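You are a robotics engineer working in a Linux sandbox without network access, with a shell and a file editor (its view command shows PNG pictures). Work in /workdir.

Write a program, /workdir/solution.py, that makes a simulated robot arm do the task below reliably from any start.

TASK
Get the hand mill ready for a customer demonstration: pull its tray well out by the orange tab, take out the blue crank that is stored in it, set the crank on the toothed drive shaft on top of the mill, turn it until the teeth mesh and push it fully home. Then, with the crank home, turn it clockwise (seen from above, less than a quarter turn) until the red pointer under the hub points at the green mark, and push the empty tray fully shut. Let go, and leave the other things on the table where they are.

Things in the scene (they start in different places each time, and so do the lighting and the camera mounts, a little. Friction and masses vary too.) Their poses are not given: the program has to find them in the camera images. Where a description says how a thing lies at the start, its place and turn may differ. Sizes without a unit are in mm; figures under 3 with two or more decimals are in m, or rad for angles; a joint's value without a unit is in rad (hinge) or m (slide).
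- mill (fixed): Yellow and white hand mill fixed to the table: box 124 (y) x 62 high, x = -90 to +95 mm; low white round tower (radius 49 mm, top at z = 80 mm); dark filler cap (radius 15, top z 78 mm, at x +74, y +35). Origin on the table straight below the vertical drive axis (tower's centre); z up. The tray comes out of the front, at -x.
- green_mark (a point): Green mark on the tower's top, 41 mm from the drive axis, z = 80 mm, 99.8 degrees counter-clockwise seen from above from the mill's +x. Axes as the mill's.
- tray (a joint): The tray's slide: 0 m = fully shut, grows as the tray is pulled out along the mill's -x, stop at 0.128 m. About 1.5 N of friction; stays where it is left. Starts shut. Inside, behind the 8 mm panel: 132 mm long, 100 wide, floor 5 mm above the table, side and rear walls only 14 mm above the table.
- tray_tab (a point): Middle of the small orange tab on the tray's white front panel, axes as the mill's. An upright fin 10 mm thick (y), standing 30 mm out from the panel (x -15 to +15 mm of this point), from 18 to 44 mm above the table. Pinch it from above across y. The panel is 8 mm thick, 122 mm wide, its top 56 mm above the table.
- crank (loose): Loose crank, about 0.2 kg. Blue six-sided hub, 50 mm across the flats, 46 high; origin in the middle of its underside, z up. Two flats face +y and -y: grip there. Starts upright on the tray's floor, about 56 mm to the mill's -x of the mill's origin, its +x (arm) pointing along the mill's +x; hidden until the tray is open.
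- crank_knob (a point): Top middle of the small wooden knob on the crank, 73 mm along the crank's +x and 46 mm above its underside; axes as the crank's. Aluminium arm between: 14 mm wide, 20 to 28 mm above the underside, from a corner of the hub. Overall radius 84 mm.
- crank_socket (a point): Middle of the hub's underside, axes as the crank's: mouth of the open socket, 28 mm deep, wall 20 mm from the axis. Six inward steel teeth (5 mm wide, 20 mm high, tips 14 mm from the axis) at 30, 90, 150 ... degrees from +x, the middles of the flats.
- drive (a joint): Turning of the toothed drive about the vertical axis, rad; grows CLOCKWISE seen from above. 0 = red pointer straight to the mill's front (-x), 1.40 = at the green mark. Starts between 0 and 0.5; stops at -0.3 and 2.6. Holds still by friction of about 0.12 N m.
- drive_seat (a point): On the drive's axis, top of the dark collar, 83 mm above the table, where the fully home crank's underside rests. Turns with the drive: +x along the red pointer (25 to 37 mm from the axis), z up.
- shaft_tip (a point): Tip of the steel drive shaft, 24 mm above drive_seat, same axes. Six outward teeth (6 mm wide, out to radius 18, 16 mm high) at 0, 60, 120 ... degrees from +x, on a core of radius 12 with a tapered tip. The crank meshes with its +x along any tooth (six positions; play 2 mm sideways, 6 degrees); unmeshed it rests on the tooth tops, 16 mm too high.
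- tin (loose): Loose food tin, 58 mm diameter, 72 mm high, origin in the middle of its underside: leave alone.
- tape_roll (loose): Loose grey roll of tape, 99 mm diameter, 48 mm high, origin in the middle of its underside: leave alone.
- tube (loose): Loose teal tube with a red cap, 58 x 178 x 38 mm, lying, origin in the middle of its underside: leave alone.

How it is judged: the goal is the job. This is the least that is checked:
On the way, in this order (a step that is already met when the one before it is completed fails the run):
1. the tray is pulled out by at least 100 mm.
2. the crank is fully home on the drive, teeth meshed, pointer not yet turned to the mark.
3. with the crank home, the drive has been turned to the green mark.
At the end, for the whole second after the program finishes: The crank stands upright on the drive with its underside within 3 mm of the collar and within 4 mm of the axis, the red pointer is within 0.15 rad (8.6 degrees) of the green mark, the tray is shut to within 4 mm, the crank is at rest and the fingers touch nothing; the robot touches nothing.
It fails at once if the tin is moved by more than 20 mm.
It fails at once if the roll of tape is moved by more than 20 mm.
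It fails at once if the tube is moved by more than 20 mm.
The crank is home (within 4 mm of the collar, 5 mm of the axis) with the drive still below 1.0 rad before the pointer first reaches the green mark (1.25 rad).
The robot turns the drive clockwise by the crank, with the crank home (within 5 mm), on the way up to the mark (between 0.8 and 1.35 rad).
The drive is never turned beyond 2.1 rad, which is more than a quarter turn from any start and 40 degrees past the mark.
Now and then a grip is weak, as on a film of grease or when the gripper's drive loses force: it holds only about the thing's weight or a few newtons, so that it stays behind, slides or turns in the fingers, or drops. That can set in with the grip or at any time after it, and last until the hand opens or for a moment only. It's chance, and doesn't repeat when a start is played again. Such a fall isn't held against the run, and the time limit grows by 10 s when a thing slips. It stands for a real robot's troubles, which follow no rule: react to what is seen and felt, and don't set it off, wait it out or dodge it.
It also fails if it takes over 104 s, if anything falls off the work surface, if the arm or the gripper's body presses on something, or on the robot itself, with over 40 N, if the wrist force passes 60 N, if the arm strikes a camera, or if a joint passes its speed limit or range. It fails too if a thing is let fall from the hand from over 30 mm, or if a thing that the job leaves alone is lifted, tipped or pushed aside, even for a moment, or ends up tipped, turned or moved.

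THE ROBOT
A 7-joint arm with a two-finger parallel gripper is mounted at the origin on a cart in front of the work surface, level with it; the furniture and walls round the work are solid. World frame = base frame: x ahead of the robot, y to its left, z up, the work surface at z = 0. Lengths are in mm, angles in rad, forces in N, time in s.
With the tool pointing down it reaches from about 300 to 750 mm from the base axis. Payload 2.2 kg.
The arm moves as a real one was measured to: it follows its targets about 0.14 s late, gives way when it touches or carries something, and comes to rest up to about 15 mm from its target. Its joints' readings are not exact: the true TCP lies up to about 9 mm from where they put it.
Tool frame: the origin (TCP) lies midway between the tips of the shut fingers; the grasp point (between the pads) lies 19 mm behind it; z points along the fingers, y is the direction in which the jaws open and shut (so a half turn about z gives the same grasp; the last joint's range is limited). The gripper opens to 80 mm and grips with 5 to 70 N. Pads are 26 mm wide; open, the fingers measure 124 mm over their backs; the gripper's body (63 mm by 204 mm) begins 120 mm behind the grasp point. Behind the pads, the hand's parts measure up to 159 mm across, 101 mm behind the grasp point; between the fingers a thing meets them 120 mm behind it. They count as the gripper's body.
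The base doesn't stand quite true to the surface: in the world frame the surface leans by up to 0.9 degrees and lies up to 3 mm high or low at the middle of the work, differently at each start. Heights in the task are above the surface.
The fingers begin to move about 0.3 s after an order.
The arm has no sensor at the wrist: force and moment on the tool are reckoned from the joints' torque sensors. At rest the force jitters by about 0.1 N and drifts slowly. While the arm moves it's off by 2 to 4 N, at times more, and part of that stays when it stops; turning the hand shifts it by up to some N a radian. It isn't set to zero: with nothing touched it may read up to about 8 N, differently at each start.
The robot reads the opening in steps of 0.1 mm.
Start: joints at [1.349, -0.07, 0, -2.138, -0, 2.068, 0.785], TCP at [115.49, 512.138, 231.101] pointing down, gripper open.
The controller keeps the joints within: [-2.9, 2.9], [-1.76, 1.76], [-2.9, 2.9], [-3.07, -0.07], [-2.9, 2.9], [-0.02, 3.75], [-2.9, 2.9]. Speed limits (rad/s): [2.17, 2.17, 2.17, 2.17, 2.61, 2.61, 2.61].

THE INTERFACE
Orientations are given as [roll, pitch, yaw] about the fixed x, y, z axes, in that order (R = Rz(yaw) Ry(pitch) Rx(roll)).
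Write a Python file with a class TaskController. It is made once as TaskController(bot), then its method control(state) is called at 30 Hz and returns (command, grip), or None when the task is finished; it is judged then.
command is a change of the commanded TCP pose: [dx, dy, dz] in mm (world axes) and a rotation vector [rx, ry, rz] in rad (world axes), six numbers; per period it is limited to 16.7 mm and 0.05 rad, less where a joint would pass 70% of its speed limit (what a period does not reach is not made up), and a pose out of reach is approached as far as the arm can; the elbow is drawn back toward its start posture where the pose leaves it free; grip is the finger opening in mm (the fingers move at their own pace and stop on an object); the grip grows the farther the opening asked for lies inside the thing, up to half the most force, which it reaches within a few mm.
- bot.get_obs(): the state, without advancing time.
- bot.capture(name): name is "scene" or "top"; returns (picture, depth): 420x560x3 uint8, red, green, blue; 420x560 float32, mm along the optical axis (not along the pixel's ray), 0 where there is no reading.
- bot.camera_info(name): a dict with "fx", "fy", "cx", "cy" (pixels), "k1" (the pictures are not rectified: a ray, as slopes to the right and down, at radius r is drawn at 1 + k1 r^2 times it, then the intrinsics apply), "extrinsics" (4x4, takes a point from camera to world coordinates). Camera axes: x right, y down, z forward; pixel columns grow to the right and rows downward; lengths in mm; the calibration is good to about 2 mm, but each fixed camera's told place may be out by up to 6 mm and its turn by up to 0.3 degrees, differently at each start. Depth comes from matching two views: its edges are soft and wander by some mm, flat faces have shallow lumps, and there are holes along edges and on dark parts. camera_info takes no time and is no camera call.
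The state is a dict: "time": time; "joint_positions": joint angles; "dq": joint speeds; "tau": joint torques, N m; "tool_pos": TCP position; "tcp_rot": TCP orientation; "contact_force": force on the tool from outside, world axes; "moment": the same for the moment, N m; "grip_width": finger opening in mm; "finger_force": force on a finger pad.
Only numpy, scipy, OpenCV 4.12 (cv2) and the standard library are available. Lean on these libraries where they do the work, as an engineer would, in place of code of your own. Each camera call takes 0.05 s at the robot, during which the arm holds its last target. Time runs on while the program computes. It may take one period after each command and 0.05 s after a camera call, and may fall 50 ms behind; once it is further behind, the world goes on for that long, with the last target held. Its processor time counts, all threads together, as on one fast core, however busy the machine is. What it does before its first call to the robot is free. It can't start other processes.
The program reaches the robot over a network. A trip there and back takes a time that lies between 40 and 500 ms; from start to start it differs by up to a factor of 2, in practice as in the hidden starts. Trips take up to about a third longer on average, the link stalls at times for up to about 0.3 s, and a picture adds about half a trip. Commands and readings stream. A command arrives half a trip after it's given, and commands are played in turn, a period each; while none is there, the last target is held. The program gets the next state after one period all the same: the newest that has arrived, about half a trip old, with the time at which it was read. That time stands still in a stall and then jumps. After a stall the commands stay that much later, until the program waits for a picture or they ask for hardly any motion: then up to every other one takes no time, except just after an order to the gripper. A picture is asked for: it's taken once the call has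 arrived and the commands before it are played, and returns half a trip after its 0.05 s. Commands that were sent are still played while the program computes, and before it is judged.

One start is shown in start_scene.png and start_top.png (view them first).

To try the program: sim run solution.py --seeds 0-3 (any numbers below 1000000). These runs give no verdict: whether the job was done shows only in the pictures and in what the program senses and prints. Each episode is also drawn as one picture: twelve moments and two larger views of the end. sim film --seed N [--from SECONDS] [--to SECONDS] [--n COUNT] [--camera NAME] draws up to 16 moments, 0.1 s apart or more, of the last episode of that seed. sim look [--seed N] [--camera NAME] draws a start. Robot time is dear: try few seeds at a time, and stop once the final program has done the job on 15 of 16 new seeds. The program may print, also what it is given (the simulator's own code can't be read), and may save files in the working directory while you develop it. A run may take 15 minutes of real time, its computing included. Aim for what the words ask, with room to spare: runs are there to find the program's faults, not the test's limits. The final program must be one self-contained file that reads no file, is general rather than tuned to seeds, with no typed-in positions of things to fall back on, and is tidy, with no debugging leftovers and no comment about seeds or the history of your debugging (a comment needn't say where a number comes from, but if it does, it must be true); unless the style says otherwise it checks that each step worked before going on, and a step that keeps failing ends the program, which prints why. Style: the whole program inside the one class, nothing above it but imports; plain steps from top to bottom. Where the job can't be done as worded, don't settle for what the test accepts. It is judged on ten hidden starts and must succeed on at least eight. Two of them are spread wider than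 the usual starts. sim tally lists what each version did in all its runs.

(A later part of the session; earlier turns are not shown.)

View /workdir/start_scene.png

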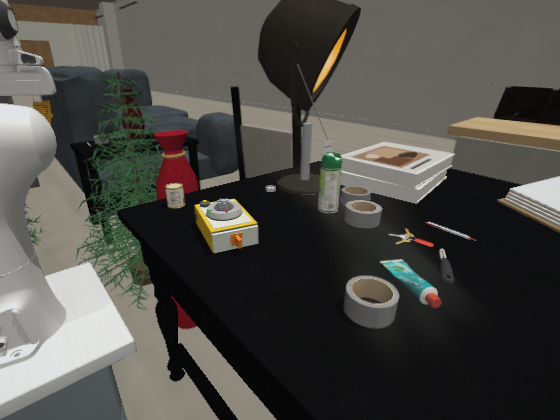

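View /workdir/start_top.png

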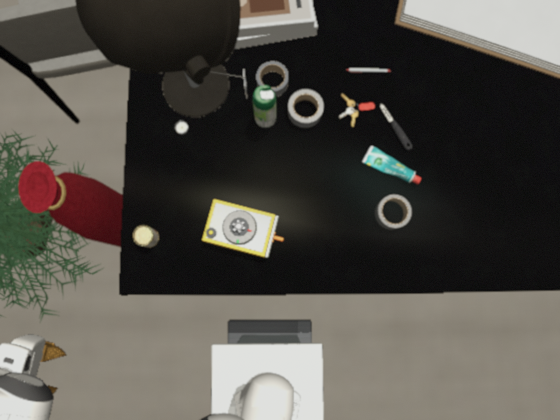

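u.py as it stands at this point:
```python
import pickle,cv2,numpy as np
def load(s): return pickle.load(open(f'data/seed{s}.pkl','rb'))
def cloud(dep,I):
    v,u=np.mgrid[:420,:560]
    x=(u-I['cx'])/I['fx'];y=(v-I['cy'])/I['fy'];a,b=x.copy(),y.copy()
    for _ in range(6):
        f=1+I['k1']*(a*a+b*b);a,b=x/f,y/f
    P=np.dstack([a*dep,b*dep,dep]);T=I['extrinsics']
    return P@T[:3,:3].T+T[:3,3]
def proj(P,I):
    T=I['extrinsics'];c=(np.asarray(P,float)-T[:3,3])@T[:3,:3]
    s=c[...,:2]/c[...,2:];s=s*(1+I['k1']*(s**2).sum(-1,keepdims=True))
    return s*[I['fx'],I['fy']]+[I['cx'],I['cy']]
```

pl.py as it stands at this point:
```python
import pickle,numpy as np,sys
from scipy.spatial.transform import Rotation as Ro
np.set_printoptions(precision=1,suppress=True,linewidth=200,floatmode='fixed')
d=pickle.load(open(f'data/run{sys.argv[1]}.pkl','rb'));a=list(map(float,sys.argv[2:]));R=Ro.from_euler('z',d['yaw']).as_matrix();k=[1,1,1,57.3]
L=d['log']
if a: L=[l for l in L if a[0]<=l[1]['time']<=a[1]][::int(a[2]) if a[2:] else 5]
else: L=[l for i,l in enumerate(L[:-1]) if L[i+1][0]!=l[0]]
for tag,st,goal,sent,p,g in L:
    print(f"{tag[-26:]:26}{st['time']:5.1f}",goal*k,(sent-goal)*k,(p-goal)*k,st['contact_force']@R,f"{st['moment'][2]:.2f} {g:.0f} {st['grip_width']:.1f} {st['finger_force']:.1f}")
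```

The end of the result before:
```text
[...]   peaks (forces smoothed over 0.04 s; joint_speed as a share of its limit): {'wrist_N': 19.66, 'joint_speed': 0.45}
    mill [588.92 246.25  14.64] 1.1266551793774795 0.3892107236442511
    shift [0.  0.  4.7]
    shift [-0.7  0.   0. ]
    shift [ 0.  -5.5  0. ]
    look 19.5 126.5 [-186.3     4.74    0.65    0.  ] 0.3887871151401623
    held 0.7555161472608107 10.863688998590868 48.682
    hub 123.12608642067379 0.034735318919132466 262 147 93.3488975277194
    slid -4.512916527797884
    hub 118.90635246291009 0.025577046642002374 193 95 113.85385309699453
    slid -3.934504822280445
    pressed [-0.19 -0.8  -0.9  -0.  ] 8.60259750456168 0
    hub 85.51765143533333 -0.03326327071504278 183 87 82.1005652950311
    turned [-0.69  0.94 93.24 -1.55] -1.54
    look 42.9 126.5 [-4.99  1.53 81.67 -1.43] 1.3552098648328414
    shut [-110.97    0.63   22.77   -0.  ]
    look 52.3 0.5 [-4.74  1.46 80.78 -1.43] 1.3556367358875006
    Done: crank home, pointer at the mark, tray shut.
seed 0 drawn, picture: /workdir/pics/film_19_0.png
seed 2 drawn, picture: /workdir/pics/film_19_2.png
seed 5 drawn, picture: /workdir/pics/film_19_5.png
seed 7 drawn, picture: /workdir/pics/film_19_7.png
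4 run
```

```bash
cd /workdir; cat > show.py <<'E'
from u import *
import sys
rows=[]
for a in sys.argv[1:]:
  s,*ix=a.split(':')
  d=pickle.load(open(f'data/run{s}.pkl','rb'));ims=[]
  P=d['pics'][2:] if not ix else [d['pics'][int(i)] for i in ix[0].split(',')]
  for n,t,(im,dep),st in P:
    I=d['info'][n];R=np.array([np.cos(d['yaw']),np.sin(d['yaw']),0])
    u,v=proj(d['seen']+[0,0,70]-R*80,I);h=68 if n=='top' else 55
    c=cv2.resize(cv2.getRectSubPix(im,(2*h,2*h),(round(u)+.5,round(v)+.5)),(380,380),interpolation=2)
    cv2.putText(c,f'{s} {t:.1f}',(5,20),0,.7,(255,255,0),2);rows.append(c)
while len(rows)%5: rows.append(rows[0]*0)
cv2.imwrite('z.png',np.vstack([np.hstack(rows[i:i+5]) for i in range(0,len(rows),5)])[...,::-1])
E
python3 show.py 0 2 5 7; python3 pl.py 0; python3 pl.py 5
```

View /workdir/z.png

```text
feel_for_mill/move          3.6 [-155.0    0.0   20.0    0.0] [ 2.0 -6.1 -0.0 -0.2] [ 2.1  6.8 81.7 -0.4] [ 1.3 -3.7 -3.5] -0.09 56 56.0 0.0
feel_for_mill/touch         5.0 [-155.0    0.0  -10.8    0.0] [ 3.3 -9.6 -0.0 -0.2] [-1.7  0.0 15.8 -0.6] [-2.1  0.7  9.0] -0.11 56 56.0 5.8
feel_for_mill/move          5.8 [-145.0    0.0   22.0    0.0] [ 2.3 -9.6 -0.0  0.5] [-11.0  -0.3 -21.8  -0.7] [-3.6 -0.1  7.5] -0.22 56 56.0 5.0
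feel_for_mill/pause         6.3 [-145.0    0.0   22.0    0.0] [ 0.2 -8.1  2.3  0.2] [ 6.2 -4.5 -9.1  1.1] [ 2.8 -3.3 -3.5] -0.17 56 56.0 0.0
feel_for_mill/touch         8.0 [-96.5   0.0  22.0   0.0] [ 0.0 -6.6  6.4 -0.7] [-18.1   4.3   6.4   0.1] [ 0.5 -4.1 -3.0] -0.10 56 56.0 1.1
open_tray/move              8.7 [-118.0    0.0   20.0    0.0] [  0.0 -10.1   0.4  -0.7] [6.7 4.5 8.5 0.1] [-3.6 -2.3  0.9] 0.03 36 56.1 2.9
open_tray/settle/pause      9.2 [-118.0    0.0   20.0    0.0] [ -0.9 -10.7  -3.9  -0.5] [ 3.3 -4.2  3.3 -0.9] [ 3.0 -2.9 -2.1] -0.20 36 36.1 0.0
open_tray/settle           11.7 [-118.0    0.0   20.0    0.0] [-5.6 -4.6  6.2  0.9] [ 0.6 -1.2 -4.5  0.0] [ 2.3 -2.5 -2.4] -0.14 36 36.0 0.0
open_tray/close/pause      12.7 [-118.0    0.0   20.0    0.0] [-5.6 -4.6  6.2  0.9] [ 2.3 -2.4 -1.1  0.1] [ 3.6 -1.5 -1.8] -0.18 0 11.2 1.3
open_tray/close            12.9 [-118.0    0.0   20.0    0.0] [-5.6 -4.6  6.2  0.9] [ 2.2 -1.7 -1.1  0.3] [ 5.0 -3.8 -5.2] -0.25 0 8.0 35.0
open_tray/move             14.8 [-261.8    0.0   20.0    0.0] [0.0 0.0 6.2 0.9] [39.7  0.3 -2.2  0.3] [ 4.3 -4.0 -5.7] -0.20 0 8.1 35.0
/come_to_rest/settle/pause 15.3 [-261.8    0.0   20.0    0.0] [0.0 0.0 6.2 0.9] [17.4  0.3 -2.4  0.3] [ 7.7 -3.4 -5.4] -0.19 0 8.0 35.0
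open_tray/let_go/move      15.8 [-244.4    0.3   17.6    0.3] [0.0 0.0 0.0 0.0] [ 0.0  0.0 -0.0 -0.0] [ 7.1 -3.9 -5.4] -0.19 0 8.0 35.0
open_tray/let_go/pause     16.5 [-244.4    0.3   17.6    0.3] [0.0 0.0 0.0 0.0] [0.4 0.1 0.0 0.0] [ 0.5 -5.4 -3.8] -0.17 44 8.0 35.0
open_tray/let_go/move      17.4 [-244.4    0.3  155.0    0.3] [-4.7 -3.9  0.0 -0.5] [   4.4    4.0 -102.4    0.5] [-0.5 -2.7 -4.5] -0.01 44 44.0 0.0
open_tray/look/move        18.9 [-474.6  -39.0  150.0  -57.3] [-1.0 -1.2  3.4 -0.1] [80.4  7.6 -0.8 20.1] [ 1.6 -9.1 -2.3] -0.43 44 44.0 0.0
fit_crank/grasp_crank/move 21.9 [-186.5    5.4   61.1    0.0] [ 2.7 -5.2  0.7  0.7] [-1.0  3.0 66.2 -0.5] [ 0.9 -3.3 -0.4] -0.08 72 72.0 0.0
k/grasp_crank/settle/pause 22.4 [-186.5    5.4   61.1    0.0] [ 1.9 -6.7 -1.7  0.7] [ 3.0  2.2  0.4 -0.3] [ 3.5 -2.2 -2.1] -0.21 72 72.0 0.0
t_crank/grasp_crank/settle 22.6 [-186.5    5.4   61.1    0.0] [ 1.3 -7.2 -1.7  0.7] [ 2.9  2.1 -0.9 -0.3] [ 3.1 -3.7 -1.5] -0.20 72 72.0 0.0
fit_crank/grasp_crank/move 23.5 [-186.5    5.4    6.1    0.0] [-1.6 -7.9 -0.6  0.7] [ 2.2 -2.0 49.2 -0.3] [ 3.7 -2.5 -0.4] -0.20 72 72.0 0.0
k/grasp_crank/settle/pause 24.0 [-186.5    5.4    6.1    0.0] [-2.3 -6.3 -2.7  0.7] [ 0.2 -1.9  5.2 -0.2] [ 2.2 -3.9 -3.0] -0.17 72 72.0 0.0
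t_crank/grasp_crank/settle 24.4 [-186.5    5.4    6.1    0.0] [-2.3 -5.4 -3.7  0.7] [-0.4 -1.4 -0.1 -0.2] [ 2.0 -5.0 -0.6] -0.19 72 72.0 0.2
nk/grasp_crank/close/pause 25.4 [-186.5    5.4    6.1    0.0] [-2.3 -5.4 -3.7  0.7] [ 0.1 -1.7 -0.2 -0.1] [ 2.5 -4.4 -1.2] -0.18 0 65.0 0.1
it_crank/grasp_crank/close 25.6 [-186.5    5.4    6.1    0.0] [-2.3 -5.4 -3.7  0.7] [ 0.1 -1.4 -0.3 -0.1] [ 1.7 -3.2 -1.1] -0.17 0 52.1 0.6
_turn_crank/fit_crank/move 26.9 [-186.3    4.0  138.7    0.0] [-2.3 -4.6 -0.8  0.7] [ -0.5  -0.4 -95.7   0.0] [ 1.9 -3.3 -4.7] -0.14 0 48.5 34.9
k/crank_sits_in_hand/pause 27.9 [-186.3    4.0  138.7    0.0] [-2.2 -4.5 -0.5  0.7] [-1.7 -1.3 -9.6  0.0] [ 2.0 -1.9 -4.7] -0.12 0 48.5 34.9
_turn_crank/fit_crank/move 29.6 [  0.2  -0.0 126.7 -15.3] [  3.3 -12.1   4.0  -1.3] [-22.8   6.4  18.3   2.5] [ 2.2 -5.5 -4.5] -0.21 0 48.5 34.9
ank/fit_crank/settle/pause 30.1 [  0.2  -0.0 126.7 -15.3] [  7.7 -13.9   0.4  -2.1] [-3.5  0.0  7.0  0.4] [ 3.8 -4.9 -2.1] -0.30 0 48.5 34.9
urn_crank/fit_crank/settle 32.7 [  0.2  -0.0 126.7 -15.3] [-1.7 -5.7 10.1  1.2] [ 4.4 -2.2 -4.6 -0.5] [ 0.9 -6.8 -3.3] -0.20 0 48.5 34.9
k/crank_sits_in_hand/pause 33.7 [  0.2  -0.0 126.7 -15.3] [-3.4 -4.5 11.2  1.2] [ 4.8 -4.8  1.6  0.4] [ 2.8 -4.9 -4.8] -0.24 0 48.5 34.9
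crank/fit_crank/press_home 37.4 [  0.2  -0.0  73.5 -15.3] [-0.2 -4.7  0.2  1.2] [-1.9  0.8 12.5  0.5] [ 0.2 -6.2  0.8] -0.20 0 48.5 34.9
turn_crank/turn_crank/move 39.8 [ -1.8   0.6  77.5 -88.2] [ 0.0  0.0  0.1 -0.0] [ 0.5  0.6  8.6 15.7] [-5.0 -9.8  5.4] -0.41 0 48.5 34.9
nk/turn_crank/settle/pause 40.3 [ -1.8   0.6  77.5 -88.2] [ 0.0  0.0  0.1 -0.9] [0.9 0.7 8.7 2.0] [ -6.7 -11.0   3.0] -0.51 0 48.5 34.9
rn_crank/turn_crank/settle 41.0 [ -1.8   0.6  77.5 -88.2] [ 0.0  0.0  0.1 -1.7] [1.0 0.8 8.7 0.1] [ -7.4 -10.1   4.2] -0.42 0 48.5 34.9
and_turn_crank/let_go/move 41.5 [ -0.8   1.4  86.2 -88.1] [0.0 0.0 0.0 0.0] [ 0.0  0.0 -0.1 -0.6] [ -7.5 -11.6   5.3] -0.48 0 48.5 34.9
nd_turn_crank/let_go/pause 42.2 [ -0.8   1.4  86.2 -88.1] [0.0 0.0 0.0 0.0] [ 0.1  0.2  0.0 -0.5] [ -7.6 -13.1   2.0] -0.55 78 48.7 26.5
and_turn_crank/let_go/move 42.8 [ -0.8   1.4 155.0 -88.1] [-2.4 -3.5  0.0  0.0] [  3.9   5.2 -68.5  -0.0] [ -4.8 -12.6  -2.6] -0.63 78 78.0 0.0
t_and_turn_crank/look/move 44.3 [-474.6  -39.0  150.0  -57.3] [-0.5 -1.0  3.7  0.0] [166.4   5.9   2.1 -12.1] [ -2.0 -10.2  -3.2] -0.48 78 78.0 0.0
shut_tray/move             49.4 [-111.0    0.0   24.0    0.0] [ 0.4 -7.7 -3.6 -1.0] [-45.5  -1.3   0.9   0.2] [ 1.3 -2.8 -0.8] -0.15 48 48.0 0.9
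shut_tray/touch            50.5 [-78.0   0.0  24.0   0.0] [ 0.1 -4.8 -1.2 -1.0] [-33.3  -1.9  -2.7  -0.1] [-4.1 -4.1 -0.9] 0.08 48 48.0 3.4
shut_tray/move             51.3 [-136.0    0.0   24.0    0.0] [ 0.0 -3.1  1.7 -1.0] [24.1 -1.6 -2.9 -0.1] [-5.7 -2.8 -0.6] 0.19 48 48.0 3.8
feel_for_mill/move          4.0 [-155.0    0.0   20.0    0.0] [ -3.1 -14.0  -0.0  -0.1] [ 7.5 19.3 71.5 -0.3] [-1.9 -1.7  1.9] 0.55 56 56.0 0.0
feel_for_mill/touch         5.5 [-155.0    0.0  -13.3    0.0] [ -9.1 -16.0  -0.0   0.4] [ 2.6  8.3 14.6  0.2] [-2.2  0.4  7.0] 0.62 56 56.0 4.2
feel_for_mill/move          6.1 [-145.0    0.0   22.0    0.0] [ -5.6 -16.0  -0.0   0.0] [ -7.7   7.9 -21.8   0.9] [-2.3  0.5  6.3] 0.61 56 56.0 3.4
feel_for_mill/pause         6.7 [-145.0    0.0   22.0    0.0] [ -5.3 -16.0   1.8  -0.6] [ 6.0  0.7 -6.3  0.7] [-2.2 -3.8  0.1] 0.85 56 56.0 0.0
feel_for_mill/touch         8.1 [-106.7    0.0   22.0    0.0] [ -1.0 -16.0   6.2  -0.7] [-8.0  2.8  3.1  0.1] [-2.4 -1.7 -1.1] 0.26 56 56.0 1.1
open_tray/move              8.6 [-118.0    0.0   20.0    0.0] [ -0.6 -16.0   3.1  -0.7] [7.0 3.0 5.8 0.3] [-5.2 -3.4 -1.9] 0.48 36 56.0 2.6
open_tray/settle/pause      9.1 [-118.0    0.0   20.0    0.0] [ -2.1 -16.0  -0.7  -0.7] [6.7 3.9 5.2 0.1] [-0.9 -1.8  0.2] 0.31 36 36.3 0.2
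open_tray/settle           10.6 [-118.0    0.0   20.0    0.0] [-10.6 -16.0  -3.9  -0.7] [ 0.9  3.3 -0.7 -0.5] [ 0.1 -2.0 -1.3] 0.21 36 36.0 0.0
open_tray/close/pause      11.6 [-118.0    0.0   20.0    0.0] [-10.6 -16.0  -3.9  -0.7] [-0.3 -6.3 -0.9 -0.5] [ 1.7 -3.1  3.0] 0.09 0 8.1 33.0
open_tray/close            11.8 [-118.0    0.0   20.0    0.0] [-10.6 -16.0  -3.9  -0.7] [-0.3 -6.2 -0.9 -0.4] [-0.4 -2.8  2.4] 0.18 0 8.1 35.0
open_tray/move             13.7 [-264.3    0.0   20.0    0.0] [ 0.0  0.0 -3.9 -0.7] [39.6 -0.5 -2.4 -0.7] [ 0.1 -5.2  1.7] 0.61 0 8.1 35.0
/come_to_rest/settle/pause 14.2 [-264.3    0.0   20.0    0.0] [ 0.0  0.0 -3.9 -0.7] [17.3 -0.6 -2.7 -0.6] [ 2.9 -5.2  2.3] 0.54 0 8.1 35.0
open_tray/let_go/move      14.7 [-247.1   -0.6   17.3   -0.6] [0.0 0.0 0.0 0.0] [0.0 0.0 0.0 0.0] [ 1.8 -5.3  2.1] 0.54 0 8.1 35.0
open_tray/let_go/pause     15.4 [-247.1   -0.6   17.3   -0.6] [0.0 0.0 0.0 0.0] [4.3 0.1 0.1 0.3] [-2.5 -4.5 -1.8] 0.27 44 9.4 7.9
open_tray/let_go/move      16.4 [-247.1   -0.6  155.0   -0.6] [-10.1  -9.9   0.0  -0.7] [  7.9   8.7 -81.2   0.6] [-1.7 -2.1  0.1] 0.55 44 44.0 0.0
open_tray/look/move        17.8 [-497.1  245.1  150.0  -57.3] [-2.1 -2.1  2.4 -0.2] [ 71.3 -73.0   1.1  17.5] [-1.1 -1.8 -1.2] 0.09 44 44.0 0.0
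open_tray/move             21.2 [-241.0    0.0   20.0    0.0] [ -5.3 -16.0  -0.5   1.0] [-4.9  9.2 13.1 -0.0] [-1.1 -3.5  0.8] 0.56 36 36.0 0.0
open_tray/settle/pause     21.8 [-241.0    0.0   20.0    0.0] [ -3.8 -16.0  -2.1   0.8] [3.0 6.1 1.7 0.9] [-0.6 -1.3 -1.0] 0.30 36 36.0 0.0
open_tray/settle           24.3 [-241.0    0.0   20.0    0.0] [ -3.6 -16.0  -2.9  -1.1] [-0.5  6.3  0.2  0.2] [-3.5 -1.6 -0.4] 0.80 36 36.0 0.0
open_tray/close/pause      25.2 [-241.0    0.0   20.0    0.0] [ -3.6 -16.0  -2.9  -1.1] [-0.2  0.2  0.2  0.1] [-1.7 -6.2 -2.4] 0.46 0 11.2 2.3
open_tray/close            25.4 [-241.0    0.0   20.0    0.0] [ -3.6 -16.0  -2.9  -1.1] [-0.2 -0.8  0.2  0.1] [-2.4 -1.5  0.1] 0.54 0 8.0 35.0
open_tray/move             25.9 [-264.3    0.0   20.0    0.0] [ 0.0  0.0 -2.9 -1.1] [23.3  0.1  0.1  0.1] [-1.9 -2.7  2.5] 0.49 0 8.0 35.0
/come_to_rest/settle/pause 26.5 [-264.3    0.0   20.0    0.0] [ 0.0  0.0 -2.9 -1.1] [19.0  0.1  0.0 -0.5] [ 4.2 -3.4  1.9] 0.45 0 8.1 35.0
open_tray/let_go/move      27.0 [-245.3    0.1   20.0   -0.5] [0.0 0.0 0.0 0.0] [ 0.0 -0.0  0.0 -0.0] [ 4.3 -3.4  1.8] 0.42 0 8.1 35.0
open_tray/let_go/pause     27.7 [-245.3    0.1   20.0   -0.5] [0.0 0.0 0.0 0.0] [2.3 0.0 0.1 0.2] [-2.2 -3.6 -0.1] 0.37 44 9.3 8.3
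open_tray/let_go/move      28.7 [-245.3    0.1  155.0   -0.5] [-5.4 -6.4  0.0  0.0] [  3.8   6.2 -77.1   0.5] [-0.9 -1.5 -1.0] 0.35 44 44.0 0.0
open_tray/look/move        30.1 [-497.1  245.1  150.0  -57.3] [-1.1 -1.3  2.1 -0.0] [ 72.9 -74.7   0.6  17.8] [-0.8 -3.7  0.9] -0.02 44 44.0 0.0
fit_crank/grasp_crank/move 32.8 [-185.0    0.2   68.3   -4.0] [-4.7 -9.7 -3.0  0.9] [ 8.3 16.9 57.9 -1.0] [-1.9 -1.0 -0.7] 0.45 72 72.0 0.0
k/grasp_crank/settle/pause 33.3 [-185.0    0.2   68.3   -4.0] [ -8.8 -16.0  -1.2   1.1] [ 2.0  9.1 -5.1 -0.0] [-0.2 -1.3 -1.9] 0.17 72 72.0 0.0
t_crank/grasp_crank/settle 33.9 [-185.0    0.2   68.3   -4.0] [ -8.3 -16.0   0.2   1.1] [-2.4  0.8 -0.0  0.3] [-0.5 -2.9  0.1] 0.39 72 72.0 0.0
fit_crank/grasp_crank/move 34.8 [-185.0    0.2   13.3   -4.0] [ -5.4 -16.0   0.1   1.1] [-2.2  1.8 44.7  0.5] [-0.6 -2.4  1.3] 0.35 72 72.0 0.0
k/grasp_crank/settle/pause 35.3 [-185.0    0.2   13.3   -4.0] [ -4.7 -16.0  -1.2   0.8] [-0.8  2.2  2.0  0.6] [-0.8 -1.4 -0.1] 0.30 72 72.0 0.0
t_crank/grasp_crank/settle 35.5 [-185.0    0.2   13.3   -4.0] [ -4.7 -16.0  -1.2   0.7] [-0.5  2.3  0.4  0.7] [-0.6 -1.2  1.1] 0.25 72 72.0 0.0
nk/grasp_crank/close/pause 36.5 [-185.0    0.2   13.3   -4.0] [ -4.7 -16.0  -1.2   0.7] [-1.5  1.3  0.6  0.7] [ 0.3 -3.2 -0.3] 0.28 0 50.5 0.1
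_turn_crank/fit_crank/move 37.8 [-186.6    1.4  139.6   -4.0] [ -4.2 -13.0  -0.3  -0.4] [  1.1  -6.7 -77.9   0.5] [-1.2 -0.5 -1.6] 0.29 0 48.3 35.0
k/crank_sits_in_hand/pause 38.8 [-186.6    1.4  139.6   -4.0] [ -4.2 -10.7  -0.2  -0.4] [-0.2 -3.4 -6.8  0.3] [-2.3 -2.5 -3.5] 0.68 0 48.3 35.0
_turn_crank/fit_crank/move 40.5 [ -1.6   0.0 127.6  -1.5] [ -1.1 -16.0   2.6  -0.2] [ 4.7  6.4 13.6  1.0] [-1.0 -2.1 -2.4] 0.56 0 48.3 35.0
ank/fit_crank/settle/pause 41.0 [ -1.6   0.0 127.6  -1.5] [ -4.0 -16.0   1.4  -0.8] [ 2.0  3.4 -0.7  0.7] [-1.7 -2.2 -1.2] 0.54 0 48.3 35.0
urn_crank/fit_crank/settle 41.5 [ -1.6   0.0 127.6  -1.5] [ -4.1 -16.0   2.2  -0.8] [-1.1  1.4 -1.2  0.2] [-0.2 -2.4 -1.6] 0.32 0 48.3 35.0
k/crank_sits_in_hand/pause 42.4 [ -1.6   0.0 127.6  -1.5] [ -3.5 -16.0   2.7  -0.8] [-1.7  1.1 -1.3  0.2] [-0.7 -1.6 -1.7] 0.30 0 48.3 35.0
crank/fit_crank/press_home 45.9 [-1.6  0.0 77.0 -1.5] [ -1.7 -16.0   0.0  -0.8] [-0.6 -0.8 17.5  0.3] [-2.9  2.9  7.7] 0.29 0 48.4 35.0
turn_crank/turn_crank/move 48.6 [ -0.6   0.9  81.0 -88.2] [ 0.0  0.0  0.0 -0.0] [-0.4  2.9 13.7 13.6] [-4.3 -3.5  7.6] -0.15 0 48.4 35.0
nk/turn_crank/settle/pause 49.1 [ -0.6   0.9  81.0 -88.2] [ 0.0  0.0  0.0 -0.7] [ 0.1  3.0 13.8  1.4] [-5.4 -4.7  4.7] -0.38 0 48.4 35.0
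rn_crank/turn_crank/settle 49.3 [ -0.6   0.9  81.0 -88.2] [ 0.0  0.0  0.0 -0.9] [ 0.2  3.0 13.8  1.1] [-5.6 -5.0  5.3] -0.42 0 48.4 35.0
and_turn_crank/let_go/move 49.7 [ -0.4   3.8  94.8 -87.2] [0.0 0.0 0.0 0.0] [ 0.1  0.1 -0.1 -1.0] [-8.5 -3.9  8.3] -0.10 0 48.4 35.0
nd_turn_crank/let_go/pause 50.4 [ -0.4   3.8  94.8 -87.2] [0.0 0.0 0.0 0.0] [ 0.4  0.2  0.3 -0.2] [-7.3 -7.1  3.5] -0.36 78 49.3 15.0
and_turn_crank/let_go/move 51.0 [ -0.4   3.8 155.0 -87.2] [-5.5 -3.7  0.0  0.0] [  9.1   5.8 -60.3   0.5] [-2.1 -5.8 -2.9] -0.65 78 78.0 0.0
t_and_turn_crank/look/move 52.7 [-497.1  245.1  150.0  -57.3] [-0.8 -0.5  1.2  0.0] [111.6 -60.3   3.1  -8.4] [-1.7 -6.6  0.4] -0.50 78 78.0 0.0
shut_tray/move             57.6 [-111.0    0.0   24.0    0.0] [  0.1 -11.6  -4.3  -1.4] [-50.6  -3.4  -0.5   0.6] [-2.8 -2.4  1.0] 0.48 48 48.0 0.9
shut_tray/touch            58.7 [-80.0   0.0  24.0   0.0] [ 0.0 -8.8 -3.1 -1.0] [-31.2  -1.3  -1.5  -0.7] [-8.8 -2.6 -0.3] 0.78 48 48.0 3.4
shut_tray/move             59.4 [-136.0    0.0   24.0    0.0] [ 0.0 -7.5 -1.7 -0.9] [24.9 -1.4 -1.3  0.1] [-12.9  -2.2   0.7] 0.90 48 48.0 5.7
```

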